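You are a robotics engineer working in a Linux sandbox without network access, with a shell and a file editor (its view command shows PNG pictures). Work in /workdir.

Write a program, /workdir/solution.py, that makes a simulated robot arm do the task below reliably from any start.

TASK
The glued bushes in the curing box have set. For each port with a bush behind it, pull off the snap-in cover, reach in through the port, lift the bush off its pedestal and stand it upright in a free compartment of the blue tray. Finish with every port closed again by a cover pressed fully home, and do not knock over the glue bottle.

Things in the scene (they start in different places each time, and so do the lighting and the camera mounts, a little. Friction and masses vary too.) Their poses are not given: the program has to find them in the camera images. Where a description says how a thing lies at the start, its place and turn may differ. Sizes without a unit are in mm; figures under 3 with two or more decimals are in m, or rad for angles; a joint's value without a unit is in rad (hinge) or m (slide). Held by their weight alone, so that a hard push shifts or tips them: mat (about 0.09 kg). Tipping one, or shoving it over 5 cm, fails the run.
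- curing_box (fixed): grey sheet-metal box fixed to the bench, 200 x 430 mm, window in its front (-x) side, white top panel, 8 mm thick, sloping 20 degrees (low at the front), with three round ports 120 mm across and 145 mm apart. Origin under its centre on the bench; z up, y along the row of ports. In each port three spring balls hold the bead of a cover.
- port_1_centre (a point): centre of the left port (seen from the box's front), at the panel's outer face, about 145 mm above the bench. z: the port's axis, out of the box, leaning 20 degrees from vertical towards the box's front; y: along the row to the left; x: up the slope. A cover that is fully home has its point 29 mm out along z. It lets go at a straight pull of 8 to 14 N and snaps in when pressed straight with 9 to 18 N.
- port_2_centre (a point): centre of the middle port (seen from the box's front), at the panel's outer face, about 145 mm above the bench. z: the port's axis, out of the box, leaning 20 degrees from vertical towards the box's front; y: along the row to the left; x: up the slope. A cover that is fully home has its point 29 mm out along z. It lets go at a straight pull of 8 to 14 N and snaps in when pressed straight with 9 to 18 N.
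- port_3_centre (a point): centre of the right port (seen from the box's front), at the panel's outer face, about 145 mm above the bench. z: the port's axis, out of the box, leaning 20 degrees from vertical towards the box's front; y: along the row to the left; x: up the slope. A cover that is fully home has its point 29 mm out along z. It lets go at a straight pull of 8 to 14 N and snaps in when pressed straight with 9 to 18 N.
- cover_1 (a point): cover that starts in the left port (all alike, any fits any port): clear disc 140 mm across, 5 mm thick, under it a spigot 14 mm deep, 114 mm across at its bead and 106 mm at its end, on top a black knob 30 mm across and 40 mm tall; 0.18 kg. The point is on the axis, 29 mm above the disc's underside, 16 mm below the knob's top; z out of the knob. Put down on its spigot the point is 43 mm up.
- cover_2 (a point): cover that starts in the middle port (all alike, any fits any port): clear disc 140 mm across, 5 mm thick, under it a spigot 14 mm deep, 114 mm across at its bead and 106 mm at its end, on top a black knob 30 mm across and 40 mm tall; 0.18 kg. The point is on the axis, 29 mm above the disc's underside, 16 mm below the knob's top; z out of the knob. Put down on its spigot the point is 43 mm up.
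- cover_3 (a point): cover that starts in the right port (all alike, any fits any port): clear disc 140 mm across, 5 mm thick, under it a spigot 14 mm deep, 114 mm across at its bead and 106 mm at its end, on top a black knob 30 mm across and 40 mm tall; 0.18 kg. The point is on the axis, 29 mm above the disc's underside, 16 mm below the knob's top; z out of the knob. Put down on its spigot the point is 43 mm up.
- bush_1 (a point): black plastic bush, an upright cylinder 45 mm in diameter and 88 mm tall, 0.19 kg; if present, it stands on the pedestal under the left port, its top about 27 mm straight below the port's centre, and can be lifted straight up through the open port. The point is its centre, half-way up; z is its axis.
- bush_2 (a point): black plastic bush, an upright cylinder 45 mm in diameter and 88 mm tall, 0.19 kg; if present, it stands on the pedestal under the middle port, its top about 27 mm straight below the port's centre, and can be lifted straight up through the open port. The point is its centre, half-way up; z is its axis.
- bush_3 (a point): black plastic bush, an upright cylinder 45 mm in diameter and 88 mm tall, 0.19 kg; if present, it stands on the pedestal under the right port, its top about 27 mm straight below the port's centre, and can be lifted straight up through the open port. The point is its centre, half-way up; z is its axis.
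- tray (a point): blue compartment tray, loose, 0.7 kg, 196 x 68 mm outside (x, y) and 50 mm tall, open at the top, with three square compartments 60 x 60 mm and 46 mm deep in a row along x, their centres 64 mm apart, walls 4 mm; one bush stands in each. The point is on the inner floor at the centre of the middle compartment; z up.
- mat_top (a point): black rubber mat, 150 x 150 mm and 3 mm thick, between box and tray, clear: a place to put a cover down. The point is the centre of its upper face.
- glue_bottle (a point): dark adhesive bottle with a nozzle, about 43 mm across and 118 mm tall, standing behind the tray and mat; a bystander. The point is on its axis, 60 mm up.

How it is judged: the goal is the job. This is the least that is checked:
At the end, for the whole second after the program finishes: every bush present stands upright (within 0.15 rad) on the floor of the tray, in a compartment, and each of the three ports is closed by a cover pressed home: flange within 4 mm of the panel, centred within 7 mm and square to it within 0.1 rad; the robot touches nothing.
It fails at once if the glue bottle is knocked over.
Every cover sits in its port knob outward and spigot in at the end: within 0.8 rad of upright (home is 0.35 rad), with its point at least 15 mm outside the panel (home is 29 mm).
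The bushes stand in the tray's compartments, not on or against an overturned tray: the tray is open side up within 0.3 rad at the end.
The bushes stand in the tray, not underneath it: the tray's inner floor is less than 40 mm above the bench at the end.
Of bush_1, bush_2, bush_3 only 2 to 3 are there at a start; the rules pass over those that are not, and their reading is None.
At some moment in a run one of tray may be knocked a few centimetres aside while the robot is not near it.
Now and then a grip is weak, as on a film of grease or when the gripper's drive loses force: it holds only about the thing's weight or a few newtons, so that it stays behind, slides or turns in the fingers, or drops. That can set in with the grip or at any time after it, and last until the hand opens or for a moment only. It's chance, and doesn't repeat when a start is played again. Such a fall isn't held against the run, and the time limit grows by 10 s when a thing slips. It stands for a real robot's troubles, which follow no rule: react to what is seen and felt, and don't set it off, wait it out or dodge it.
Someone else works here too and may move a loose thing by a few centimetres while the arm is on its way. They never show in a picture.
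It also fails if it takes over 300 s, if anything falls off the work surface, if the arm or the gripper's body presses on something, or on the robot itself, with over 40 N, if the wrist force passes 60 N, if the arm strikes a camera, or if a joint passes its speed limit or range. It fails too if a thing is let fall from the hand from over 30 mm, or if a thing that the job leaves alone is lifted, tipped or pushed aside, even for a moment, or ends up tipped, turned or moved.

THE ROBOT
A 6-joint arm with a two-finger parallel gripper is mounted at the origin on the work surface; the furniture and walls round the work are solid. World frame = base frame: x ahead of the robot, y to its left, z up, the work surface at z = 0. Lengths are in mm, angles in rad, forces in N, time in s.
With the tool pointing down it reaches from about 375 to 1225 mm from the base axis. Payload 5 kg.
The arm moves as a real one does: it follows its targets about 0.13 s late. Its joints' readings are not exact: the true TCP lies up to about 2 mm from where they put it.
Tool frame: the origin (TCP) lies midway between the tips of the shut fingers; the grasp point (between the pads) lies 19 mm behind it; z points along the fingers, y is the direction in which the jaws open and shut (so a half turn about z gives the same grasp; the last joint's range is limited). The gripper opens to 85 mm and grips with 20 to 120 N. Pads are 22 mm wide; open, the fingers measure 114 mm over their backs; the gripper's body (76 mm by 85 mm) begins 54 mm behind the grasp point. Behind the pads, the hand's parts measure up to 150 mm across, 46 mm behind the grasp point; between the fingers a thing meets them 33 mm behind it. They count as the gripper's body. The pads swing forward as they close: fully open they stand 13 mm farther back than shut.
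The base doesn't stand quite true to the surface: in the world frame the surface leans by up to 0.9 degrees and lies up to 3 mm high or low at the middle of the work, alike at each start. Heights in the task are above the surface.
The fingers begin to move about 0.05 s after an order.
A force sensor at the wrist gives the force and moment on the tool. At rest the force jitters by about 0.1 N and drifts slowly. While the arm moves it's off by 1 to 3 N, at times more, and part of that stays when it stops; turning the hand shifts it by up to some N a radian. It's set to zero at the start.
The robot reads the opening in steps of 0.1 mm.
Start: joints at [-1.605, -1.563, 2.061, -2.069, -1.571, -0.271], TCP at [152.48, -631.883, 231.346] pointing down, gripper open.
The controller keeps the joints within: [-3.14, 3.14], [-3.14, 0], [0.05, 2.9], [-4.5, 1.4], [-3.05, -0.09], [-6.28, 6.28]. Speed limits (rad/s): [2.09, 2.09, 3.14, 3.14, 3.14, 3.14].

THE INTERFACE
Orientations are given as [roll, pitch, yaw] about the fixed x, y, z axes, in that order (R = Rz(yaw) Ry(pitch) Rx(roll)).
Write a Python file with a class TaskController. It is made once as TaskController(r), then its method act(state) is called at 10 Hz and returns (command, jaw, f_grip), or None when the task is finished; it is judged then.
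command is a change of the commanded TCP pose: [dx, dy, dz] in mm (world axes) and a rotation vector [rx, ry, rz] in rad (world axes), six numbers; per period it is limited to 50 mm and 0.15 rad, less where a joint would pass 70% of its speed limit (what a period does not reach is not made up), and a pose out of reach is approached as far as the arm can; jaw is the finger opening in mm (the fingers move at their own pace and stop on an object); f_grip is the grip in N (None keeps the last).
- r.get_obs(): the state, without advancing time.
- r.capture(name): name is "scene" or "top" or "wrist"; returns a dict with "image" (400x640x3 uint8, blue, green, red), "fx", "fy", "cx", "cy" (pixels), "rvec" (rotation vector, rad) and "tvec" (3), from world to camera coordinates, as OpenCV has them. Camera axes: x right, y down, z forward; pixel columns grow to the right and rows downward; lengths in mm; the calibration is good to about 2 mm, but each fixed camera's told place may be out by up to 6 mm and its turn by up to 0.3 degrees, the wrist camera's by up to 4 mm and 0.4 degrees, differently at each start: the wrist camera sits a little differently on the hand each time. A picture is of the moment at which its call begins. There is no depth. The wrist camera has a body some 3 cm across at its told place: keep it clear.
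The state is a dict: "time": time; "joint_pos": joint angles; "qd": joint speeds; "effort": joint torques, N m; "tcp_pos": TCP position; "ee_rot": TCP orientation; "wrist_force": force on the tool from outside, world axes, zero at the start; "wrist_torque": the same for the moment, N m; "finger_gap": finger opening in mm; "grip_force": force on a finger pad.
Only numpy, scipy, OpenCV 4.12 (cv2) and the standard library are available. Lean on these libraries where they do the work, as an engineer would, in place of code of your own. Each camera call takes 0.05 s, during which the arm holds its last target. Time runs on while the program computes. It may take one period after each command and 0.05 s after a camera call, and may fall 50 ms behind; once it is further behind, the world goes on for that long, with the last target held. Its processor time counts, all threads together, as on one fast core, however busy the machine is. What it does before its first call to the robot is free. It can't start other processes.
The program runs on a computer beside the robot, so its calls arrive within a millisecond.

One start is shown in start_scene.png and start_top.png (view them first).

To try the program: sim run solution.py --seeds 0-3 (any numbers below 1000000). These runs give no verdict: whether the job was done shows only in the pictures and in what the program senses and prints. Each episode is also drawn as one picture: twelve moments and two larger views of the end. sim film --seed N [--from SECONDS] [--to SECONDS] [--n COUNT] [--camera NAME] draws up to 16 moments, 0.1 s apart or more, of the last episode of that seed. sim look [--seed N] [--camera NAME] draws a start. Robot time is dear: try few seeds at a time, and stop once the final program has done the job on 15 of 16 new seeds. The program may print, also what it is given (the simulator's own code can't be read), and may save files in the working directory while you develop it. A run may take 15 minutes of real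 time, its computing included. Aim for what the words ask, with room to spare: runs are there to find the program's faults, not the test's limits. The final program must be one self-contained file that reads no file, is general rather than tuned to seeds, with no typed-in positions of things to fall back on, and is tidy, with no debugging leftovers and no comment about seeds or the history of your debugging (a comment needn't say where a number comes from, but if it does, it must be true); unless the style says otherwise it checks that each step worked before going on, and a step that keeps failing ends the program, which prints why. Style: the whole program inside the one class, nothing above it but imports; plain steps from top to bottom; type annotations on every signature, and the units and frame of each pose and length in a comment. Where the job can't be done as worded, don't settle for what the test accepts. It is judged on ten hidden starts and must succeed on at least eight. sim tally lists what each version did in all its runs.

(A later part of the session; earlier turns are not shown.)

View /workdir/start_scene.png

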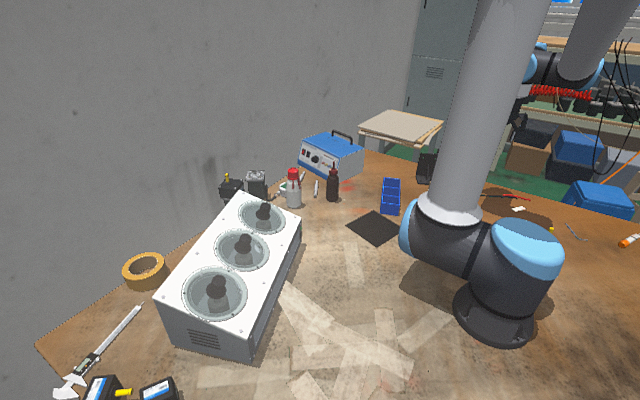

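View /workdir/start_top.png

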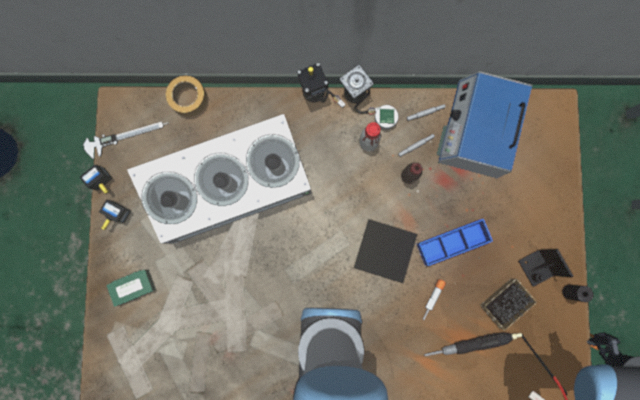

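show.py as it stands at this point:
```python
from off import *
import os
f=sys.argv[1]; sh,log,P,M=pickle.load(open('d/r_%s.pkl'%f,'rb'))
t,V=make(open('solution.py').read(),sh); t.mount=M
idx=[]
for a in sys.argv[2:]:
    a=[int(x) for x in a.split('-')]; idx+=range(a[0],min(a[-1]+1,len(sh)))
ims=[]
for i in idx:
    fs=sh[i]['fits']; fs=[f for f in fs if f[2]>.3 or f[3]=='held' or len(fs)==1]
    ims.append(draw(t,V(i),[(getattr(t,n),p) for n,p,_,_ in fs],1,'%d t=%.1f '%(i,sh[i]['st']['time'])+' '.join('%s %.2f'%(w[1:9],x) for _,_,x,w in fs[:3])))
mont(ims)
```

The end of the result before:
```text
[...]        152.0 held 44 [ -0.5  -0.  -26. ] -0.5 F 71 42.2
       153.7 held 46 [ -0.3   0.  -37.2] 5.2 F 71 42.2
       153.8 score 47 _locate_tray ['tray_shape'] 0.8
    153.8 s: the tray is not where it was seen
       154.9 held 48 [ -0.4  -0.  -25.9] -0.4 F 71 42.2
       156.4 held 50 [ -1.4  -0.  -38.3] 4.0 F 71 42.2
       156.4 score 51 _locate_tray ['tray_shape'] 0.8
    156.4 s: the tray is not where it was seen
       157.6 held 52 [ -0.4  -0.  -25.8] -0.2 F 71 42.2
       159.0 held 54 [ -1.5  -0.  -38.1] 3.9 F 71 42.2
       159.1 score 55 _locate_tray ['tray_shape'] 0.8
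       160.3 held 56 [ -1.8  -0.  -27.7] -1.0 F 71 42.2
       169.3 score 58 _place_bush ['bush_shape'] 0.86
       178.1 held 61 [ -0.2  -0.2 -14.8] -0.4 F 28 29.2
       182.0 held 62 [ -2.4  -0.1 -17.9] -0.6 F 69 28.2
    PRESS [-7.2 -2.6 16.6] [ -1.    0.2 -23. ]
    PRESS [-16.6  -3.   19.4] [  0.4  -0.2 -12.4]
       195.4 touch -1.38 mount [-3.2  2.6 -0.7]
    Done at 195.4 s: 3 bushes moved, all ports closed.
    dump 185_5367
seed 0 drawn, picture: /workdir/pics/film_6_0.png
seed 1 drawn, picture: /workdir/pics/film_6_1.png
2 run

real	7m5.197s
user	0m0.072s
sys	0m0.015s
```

```bash
cd /workdir; python3 show.py 185_5367 7 14 20 21 22 34 39 40 41 46 47 56 58 61 62; cat > lg.py <<'E'
import pickle,sys,numpy as np
np.set_printoptions(precision=1,suppress=True,linewidth=200)
sh,log,P,M=pickle.load(open('d/r_%s.pkl'%sys.argv[1],'rb'))
a=list(map(float,sys.argv[2:]))
for lo,hi in zip(a[::2],a[1::2]):
    for st,T in log:
        if lo<=st['time']<=hi: print('%.2f'%st['time'],st['tcp_pos'],st['wrist_force'],round(st['finger_gap'],1),round(st['grip_force']))
    print()
E
python3 lg.py 185_5367 19.5 22.6 175.3 179.5 123 125.8
```

View /workdir/pics/a.png

View /workdir/pics/film_6_1.png

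```text
19.57 [545.8 379.3 158.6] [-0.1  1.   0.1] 59.9 0
19.67 [546.2 379.5 157.5] [-0.8  1.   0.4] 59.9 0
19.77 [546.5 379.7 156.4] [0.1 0.8 0. ] 59.9 0
19.87 [546.9 379.8 155.2] [0.  1.  0.1] 59.9 0
19.97 [547.2 380.  154.2] [0.  1.5 0.3] 59.9 0
20.07 [547.4 380.  153.6] [-0.6  1.   0.4] 59.9 0
20.17 [547.5 380.1 153.5] [-0.2  1.3  0. ] 59.9 0
20.27 [547.5 380.1 153.5] [-0.1  1.4 -0. ] 54.1 0
20.37 [547.5 380.1 153.4] [-0.1  1.   0.1] 39.4 0
20.47 [547.6 379.9 153.6] [-1.2 -4.3  4.9] 28.3 68
20.57 [547.7 379.9 153.7] [-0.9 -4.1  4.4] 28.3 69
20.67 [547.7 379.9 153.7] [-1.  -3.5  4.2] 28.3 69
20.77 [547.6 380.  153.6] [-0.6 -1.3  2.8] 29.1 32
20.87 [547.6 380.  153.7] [ 0.1 -1.2  1.7] 29.2 30
20.97 [547.4 379.9 153.9] [ 0.7  1.3 -1.6] 29.2 29
21.07 [546.9 379.8 154.6] [ 0.4  1.5 -2.1] 29.2 29
21.17 [546.5 379.6 156. ] [ 0.6  1.5 -2.6] 29.2 27
21.27 [545.9 379.4 157.9] [ 0.9  1.8 -2.5] 29.2 26
21.37 [545.2 379.1 160.1] [ 0.7  1.  -1.8] 29.2 24
21.47 [544.5 378.8 162.4] [ 0.7  1.2 -2.1] 29.0 28
21.57 [543.8 378.5 164.6] [ 0.4  0.9 -2.1] 28.8 29
21.67 [543.1 378.2 166.6] [ 0.7  1.4 -1.8] 28.8 29
21.77 [542.6 377.9 168.3] [ 0.8  1.2 -2. ] 28.7 29
21.87 [542.2 377.8 169.5] [ 0.5  0.9 -1.7] 28.7 29
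21.97 [542.  377.7 170.1] [ 0.5  1.3 -2.2] 28.6 29
22.07 [541.9 377.7 170.2] [ 0.9  1.5 -2.1] 28.6 29
22.17 [541.9 377.7 170.3] [ 0.8  1.4 -2. ] 28.6 29
22.27 [541.9 377.7 170.3] [ 0.8  1.3 -2.2] 28.6 29
22.48 [542.  377.7 170.3] [0.  1.1 0.3] 34.5 0
22.58 [542.  377.7 170.4] [-0.1  1.1  0.3] 49.3 0

175.38 [ 485.3 -119.8   36.3] [0.3 1.3 0.9] 59.9 0
175.48 [ 485.3 -119.8   35.1] [ 0.2  1.6 -0.2] 59.9 0
175.58 [ 485.3 -119.9   33.9] [0.  1.3 0.2] 59.9 0
175.68 [ 485.2 -119.9   32.7] [-0.   1.7  0.4] 59.9 0
175.78 [ 485.2 -119.9   31.6] [-0.   1.2 -0.2] 59.9 0
175.88 [ 485.2 -120.    31. ] [ 0.5  1.4 -0.3] 59.9 0
175.98 [ 485.2 -120.    30.9] [0.4 1.3 0. ] 59.9 0
176.08 [ 485.2 -120.    30.8] [ 0.   1.6 -0.2] 54.1 0
176.18 [ 485.2 -120.    30.8] [ 0.3  1.3 -0. ] 39.4 0
176.28 [ 485.3 -120.    31. ] [-7.6  7.2 17.2] 28.4 68
176.38 [ 485.3 -120.    31. ] [-5.1  5.1 13.3] 28.3 68
176.48 [ 485.3 -120.    31. ] [-1.4  3.7  6. ] 28.3 69
176.58 [ 485.2 -120.    30.9] [0.3 1.9 0.5] 29.2 29
176.68 [ 485.2 -119.9   30.9] [ 0.3  1.4 -1.7] 29.2 28
176.78 [ 485.  -119.8   31.2] [ 0.5  1.6 -1.7] 29.2 28
176.88 [ 485.1 -119.8   32.1] [-0.1  1.3 -1.9] 29.2 28
176.98 [ 485.1 -119.8   33.7] [-0.1  1.4 -1.1] 29.2 28
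177.08 [ 485.2 -119.7   35.7] [ 0.3  1.8 -2.2] 29.2 28
177.18 [ 485.3 -119.7   37.9] [ 0.9  2.1 -1.5] 29.2 28
177.28 [ 485.4 -119.6   40.3] [ 0.9  1.6 -1.5] 29.2 28
177.38 [ 485.4 -119.6   42.7] [ 0.3  1.6 -1.6] 29.2 28
177.48 [ 485.5 -119.5   44.9] [ 0.7  1.4 -1.7] 29.2 28
177.58 [ 485.6 -119.5   46.6] [ 0.4  0.9 -1.7] 29.2 28
177.68 [ 485.6 -119.4   47.9] [ 0.3  0.8 -1.5] 29.2 28
177.78 [ 485.6 -119.4   48.5] [ 0.1  1.4 -1.9] 29.2 28
177.88 [ 485.6 -119.4   48.7] [ 0.1  1.2 -1.8] 29.2 28
177.98 [ 485.6 -119.4   48.7] [ 0.   1.4 -1.8] 29.2 28
178.08 [ 485.6 -119.4   48.7] [ 0.2  1.3 -1.8] 29.2 28
178.28 [ 485.6 -119.3   49. ] [-0.2  1.5 -1.7] 29.2 28
178.38 [ 485.6 -119.3   50.9] [-0.5  0.9 -2.2] 29.2 28
178.48 [ 485.7 -119.2   55.1] [ 0.4  1.2 -2.1] 29.2 28
178.58 [ 486.  -119.1   59.8] [-1.   1.2 -1.7] 29.2 28
178.68 [ 486.1 -119.    63.1] [-0.4  1.4 -1.8] 29.2 28
178.78 [ 486.  -118.9   67.5] [-0.3  1.5 -3.7] 29.2 28
178.88 [ 486.  -118.7   76.5] [-0.3  2.1 -2.6] 29.2 28
178.98 [ 486.2 -118.5   90.3] [ 0.6  1.9 -3.3] 29.2 28
179.08 [ 486.5 -118.3  107.3] [-0.2  2.6 -1.2] 29.2 28
179.18 [ 486.7 -118.1  125.8] [ 0.1  1.3 -2. ] 29.2 28
179.28 [ 486.9 -117.9  143.8] [ 0.2  1.7 -0.8] 29.2 28
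179.38 [ 487.1 -117.6  159.5] [-0.2  0.5 -1.2] 29.2 28
179.48 [ 487.1 -117.4  170.9] [-0.3  1.9 -1. ] 29.2 28

123.07 [669.5 117.  160.8] [0.3 1.6 0.4] 59.9 0
123.17 [669.9 117.2 159.7] [0.1 1.5 0.4] 59.9 0
123.27 [670.2 117.4 158.5] [-0.2  1.3  0.5] 59.9 0
123.37 [670.5 117.5 157.5] [-0.1  0.7 -0.1] 59.9 0
123.47 [670.7 117.6 156.9] [-0.1  1.3  0. ] 59.9 0
123.57 [670.8 117.6 156.8] [0.1 1.3 0.6] 59.9 0
123.67 [670.8 117.6 156.7] [-0.1  1.1  0.2] 54.1 0
123.77 [670.8 117.6 156.7] [-0.   1.4  0.2] 39.4 0
123.87 [670.9 117.5 156.9] [-0.4 -2.9  3.2] 28.3 69
123.97 [671.  117.4 157. ] [-0.3 -2.3  2.9] 28.3 69
124.07 [671.  117.4 157. ] [-0.4 -2.3  3.1] 28.3 69
124.17 [671.  117.4 157. ] [-0.3 -2.2  3.1] 28.3 69
124.27 [671.  117.3 157.1] [ 0.3 -1.9  1.9] 28.3 69
124.37 [670.8 117.4 157.2] [ 1.1  1.5 -1.2] 28.2 69
124.47 [670.1 117.5 157.7] [ 1.5  2.4 -4. ] 28.2 69
124.57 [669.5 117.3 159. ] [ 1.7  2.5 -5.5] 28.2 69
124.67 [668.9 117.  161. ] [-1.   1.9 -4.8] 28.2 70
124.77 [668.3 116.7 163.2] [-1.9 -0.1 -1.3] 28.2 70
124.87 [667.7 116.4 165.6] [ 0.4  0.8 -0.9] 28.2 70
124.97 [667.  116.1 167.8] [-0.4  1.2 -2. ] 28.2 70
125.07 [666.4 115.8 169.9] [ 0.6  1.1 -1.5] 28.2 70
125.17 [665.8 115.5 171.6] [ 0.4  1.4 -1. ] 28.2 70
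125.27 [665.5 115.4 172.8] [-0.2  0.9 -1.8] 28.2 70
125.37 [665.3 115.3 173.4] [-0.2  1.3 -1.8] 28.2 70
125.47 [665.2 115.3 173.5] [-0.2  1.  -1.7] 28.2 70
125.57 [665.2 115.3 173.5] [ 0.   1.1 -1.7] 28.2 70
125.67 [665.2 115.3 173.5] [-0.1  1.  -1.3] 28.2 70
```

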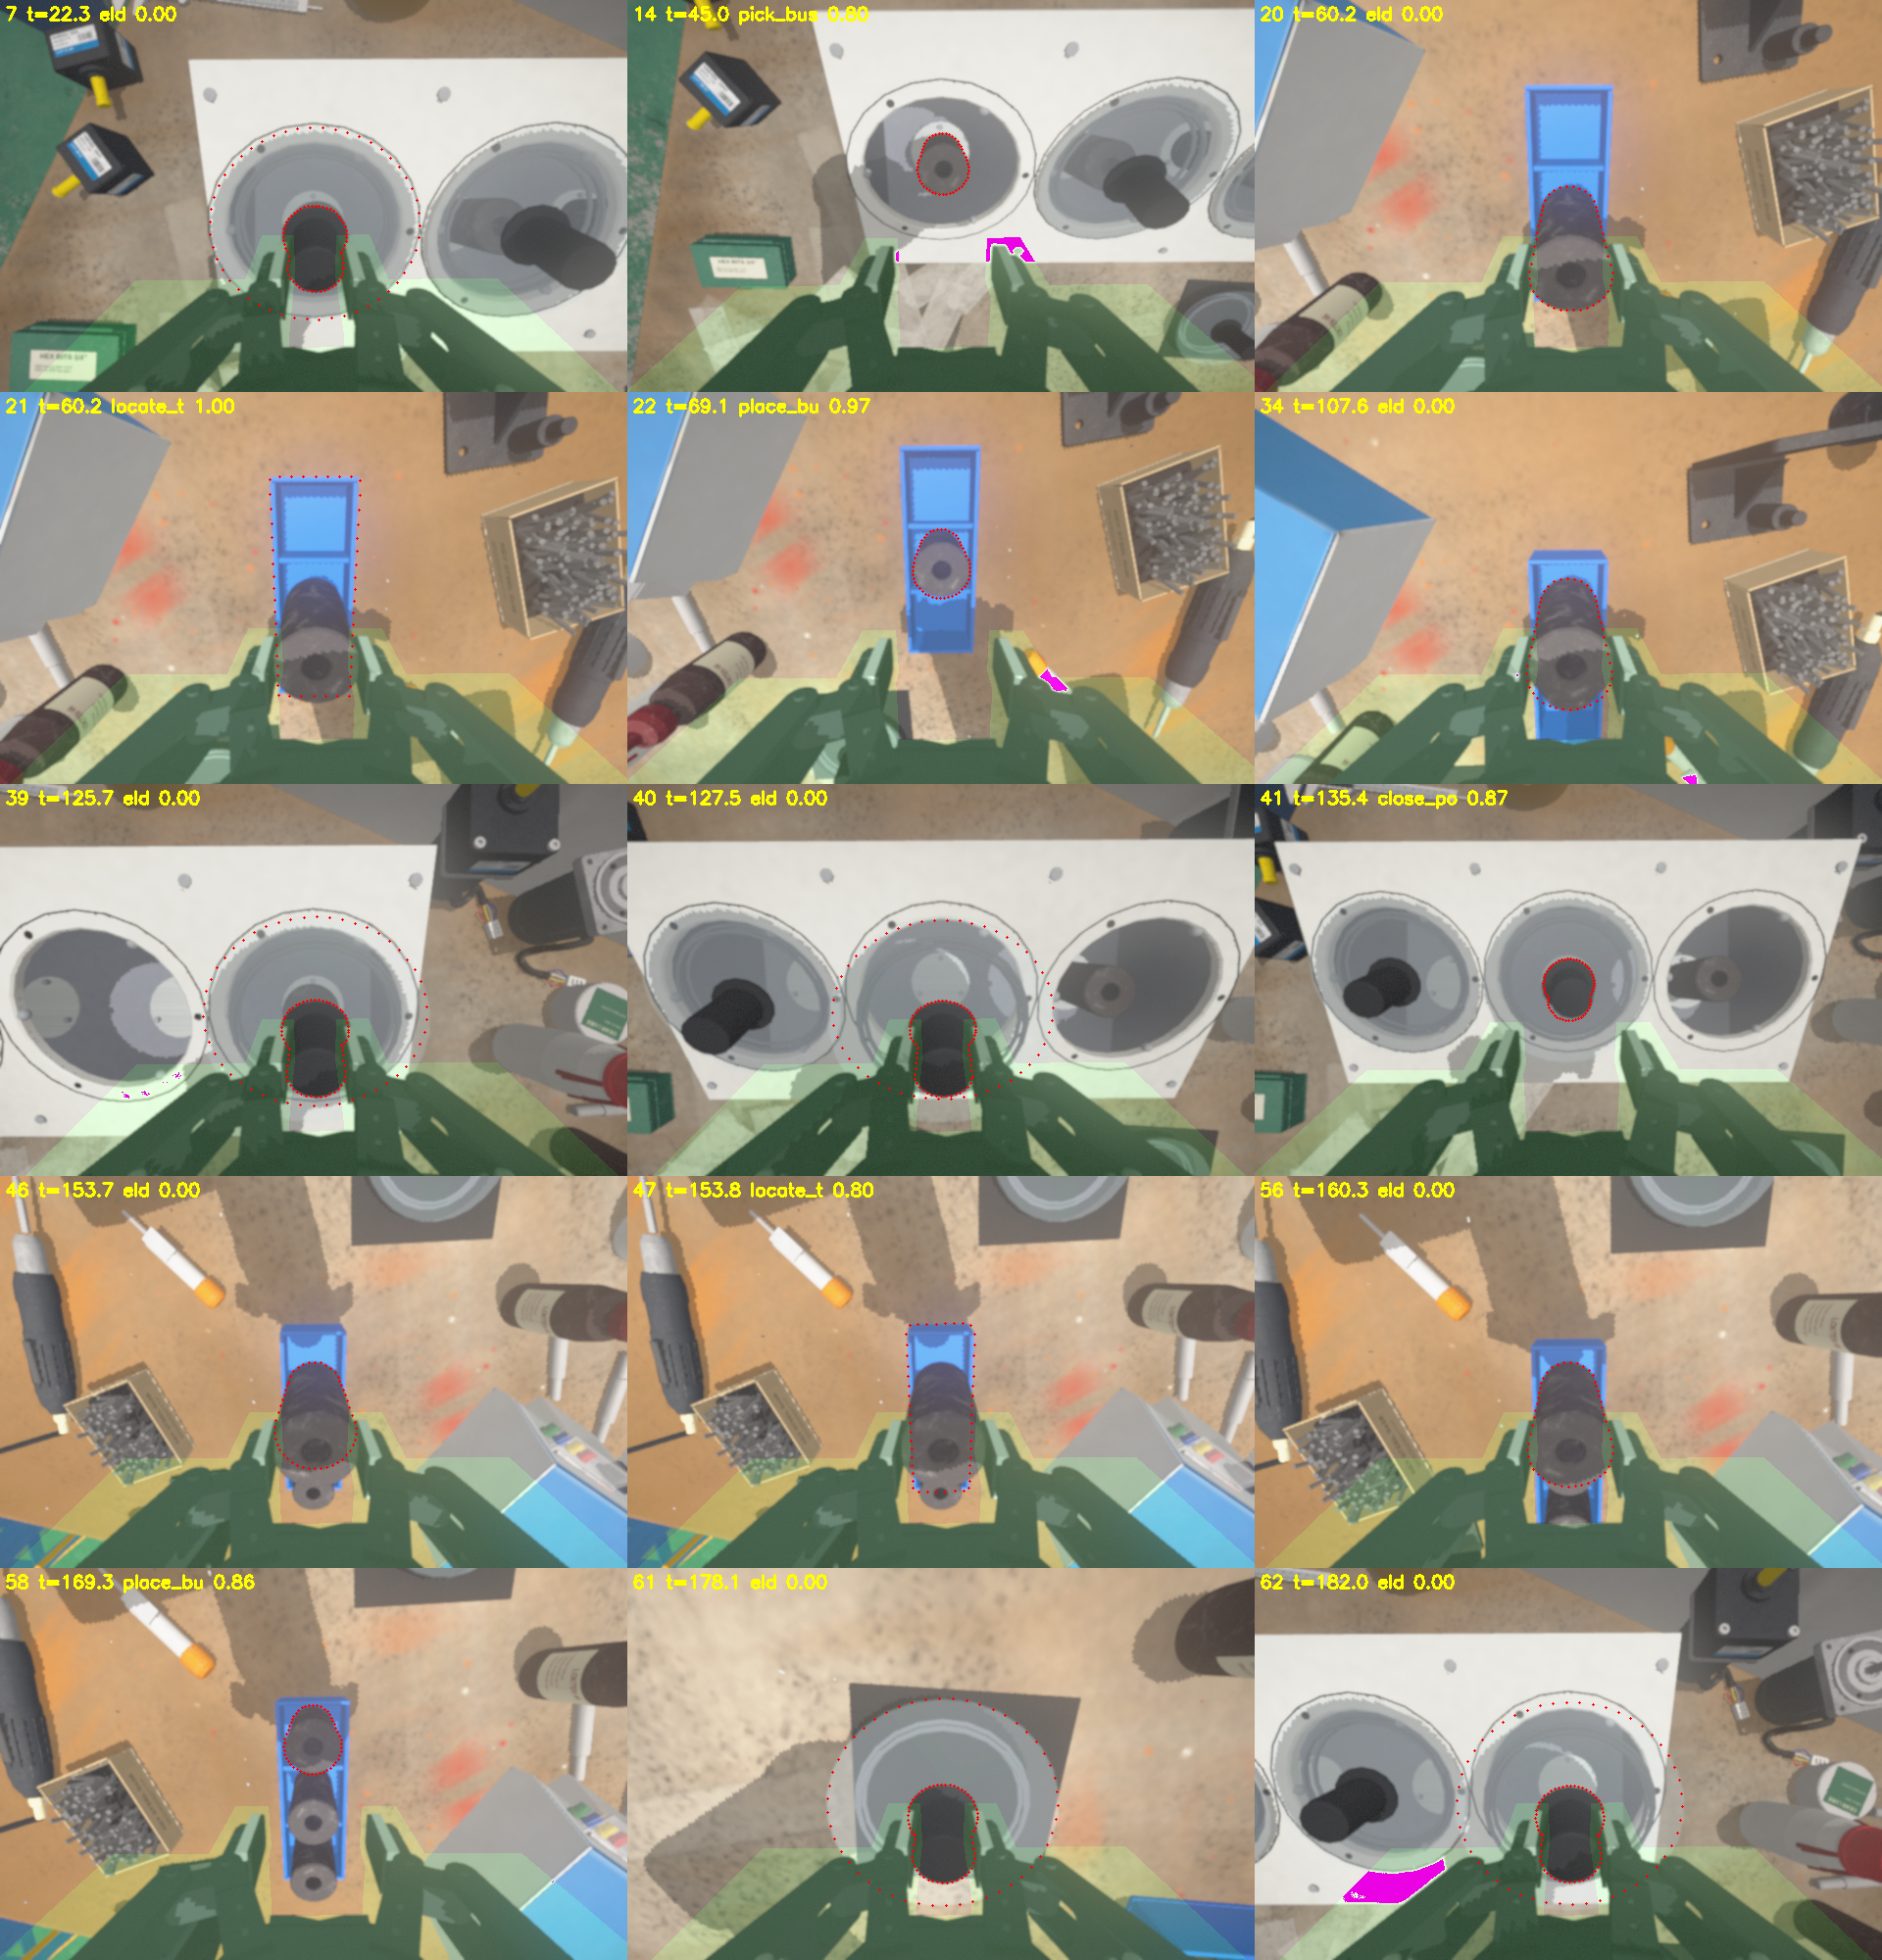

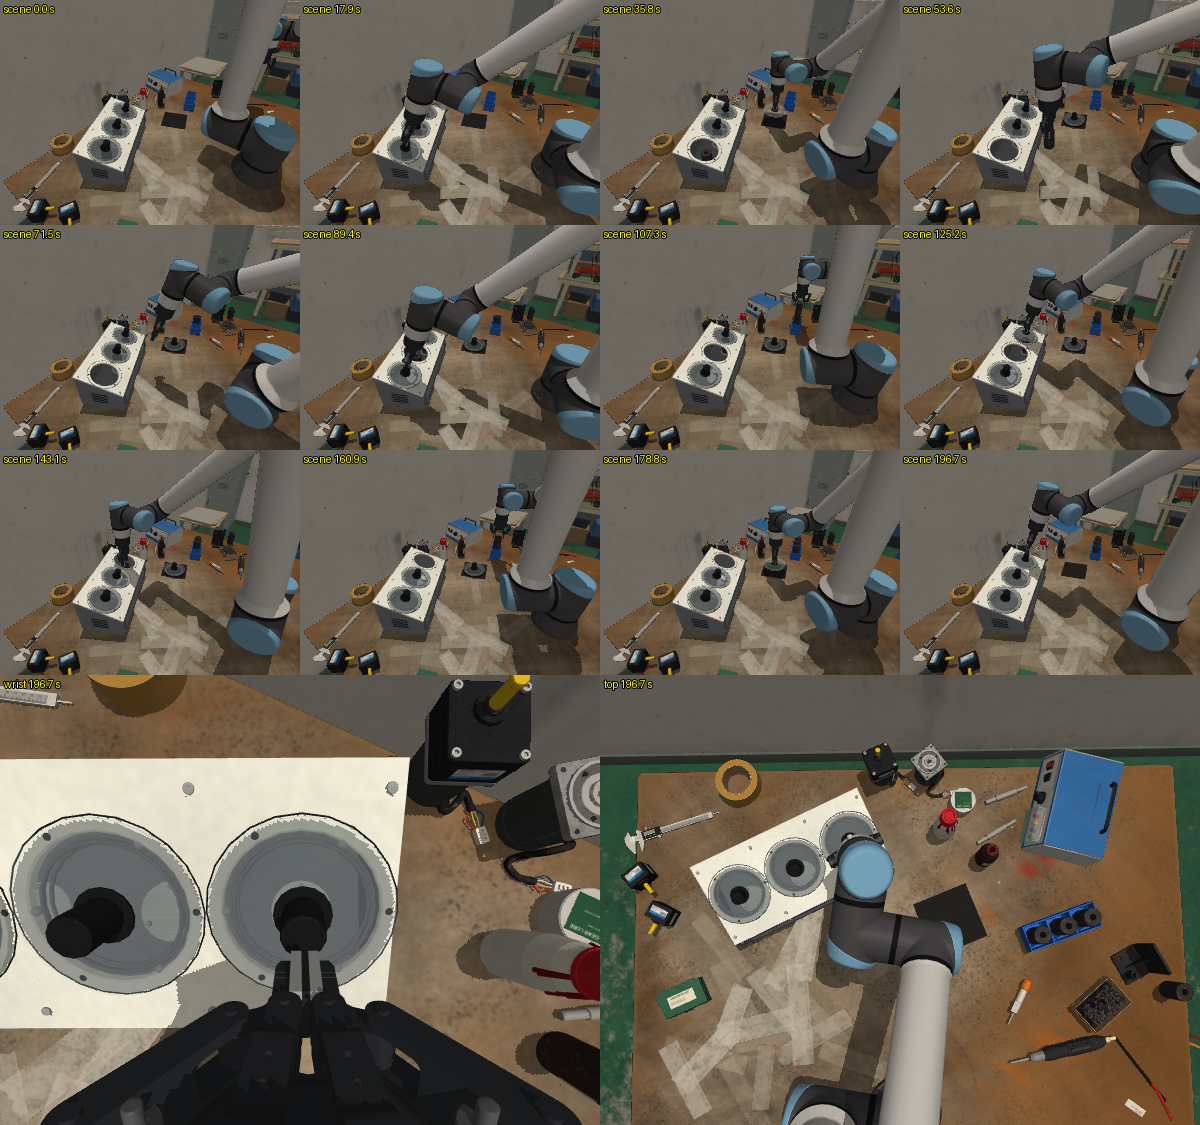

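```bash
cd /workdir; cat > dips.py <<'E'
import pickle,sys,numpy as np,glob
for f in sys.argv[1:] or glob.glob('d/r_*'):
    sh,log,P,M=pickle.load(open(f,'rb')); print(f)
    seg=[]
    for st,T in log+[({'grip_force':0,'finger_gap':0},0)]:
        if st['grip_force']>3 and st['finger_gap']>15: seg.append(st)
        elif seg:
            g=np.array([s['grip_force'] for s in seg]); t=np.array([s['time'] for s in seg]); w=g<.8*g[:3].max()
            print('  %.1f-%.1f gap %.0f'%(t[0],t[-1],seg[0]['finger_gap']), 'weak +%.1f..+%.1f min %.0f last %.0f'%(t[w][0]-t[0],t[w][-1]-t[0],g.min(),g[-1]) if w.any() else 'min %.0f'%g.min()); seg=[]
E
python3 dips.py; sim tally
```

```text
d/r_185_5367.pkl
  20.5-22.3 gap 28 weak +0.3..+1.8 min 24 last 29
  28.5-39.3 gap 28 min 69
  49.4-66.9 gap 43 min 71
  76.5-85.1 gap 28 min 69
  97.0-114.2 gap 42 min 71
  123.9-133.3 gap 28 min 69
  145.4-167.1 gap 42 min 71
  176.3-188.8 gap 28 weak +0.3..+4.3 min 28 last 71
d/r_245_5717.pkl
  20.3-31.8 gap 28 min 68
  42.1-58.6 gap 42 min 71
  68.0-78.6 gap 28 min 69
  90.7-106.8 gap 42 min 70
  115.7-127.5 gap 28 weak +1.7..+4.3 min 28 last 71
version 1, probe0.py: 2 runs, on seeds 0-1; peak wrist force 0 N, highest fall 0 mm, largest shift of a thing to be left alone 0 mm
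version 2, probe1.py: 1 runs, on seeds 0; peak wrist force 1 N, highest fall 0 mm, largest shift of a thing to be left alone 0 mm
version 3, probe2.py: 1 runs, on seeds 0; peak wrist force 40 N, highest fall 11 mm, largest shift of a thing to be left alone 0 mm
version 4, dev.py: 2 runs, on seeds 0-1; peak wrist force 32 N, highest fall 1 mm, largest shift of a thing to be left alone 0 mm
The program as it stands hasn't run.
```

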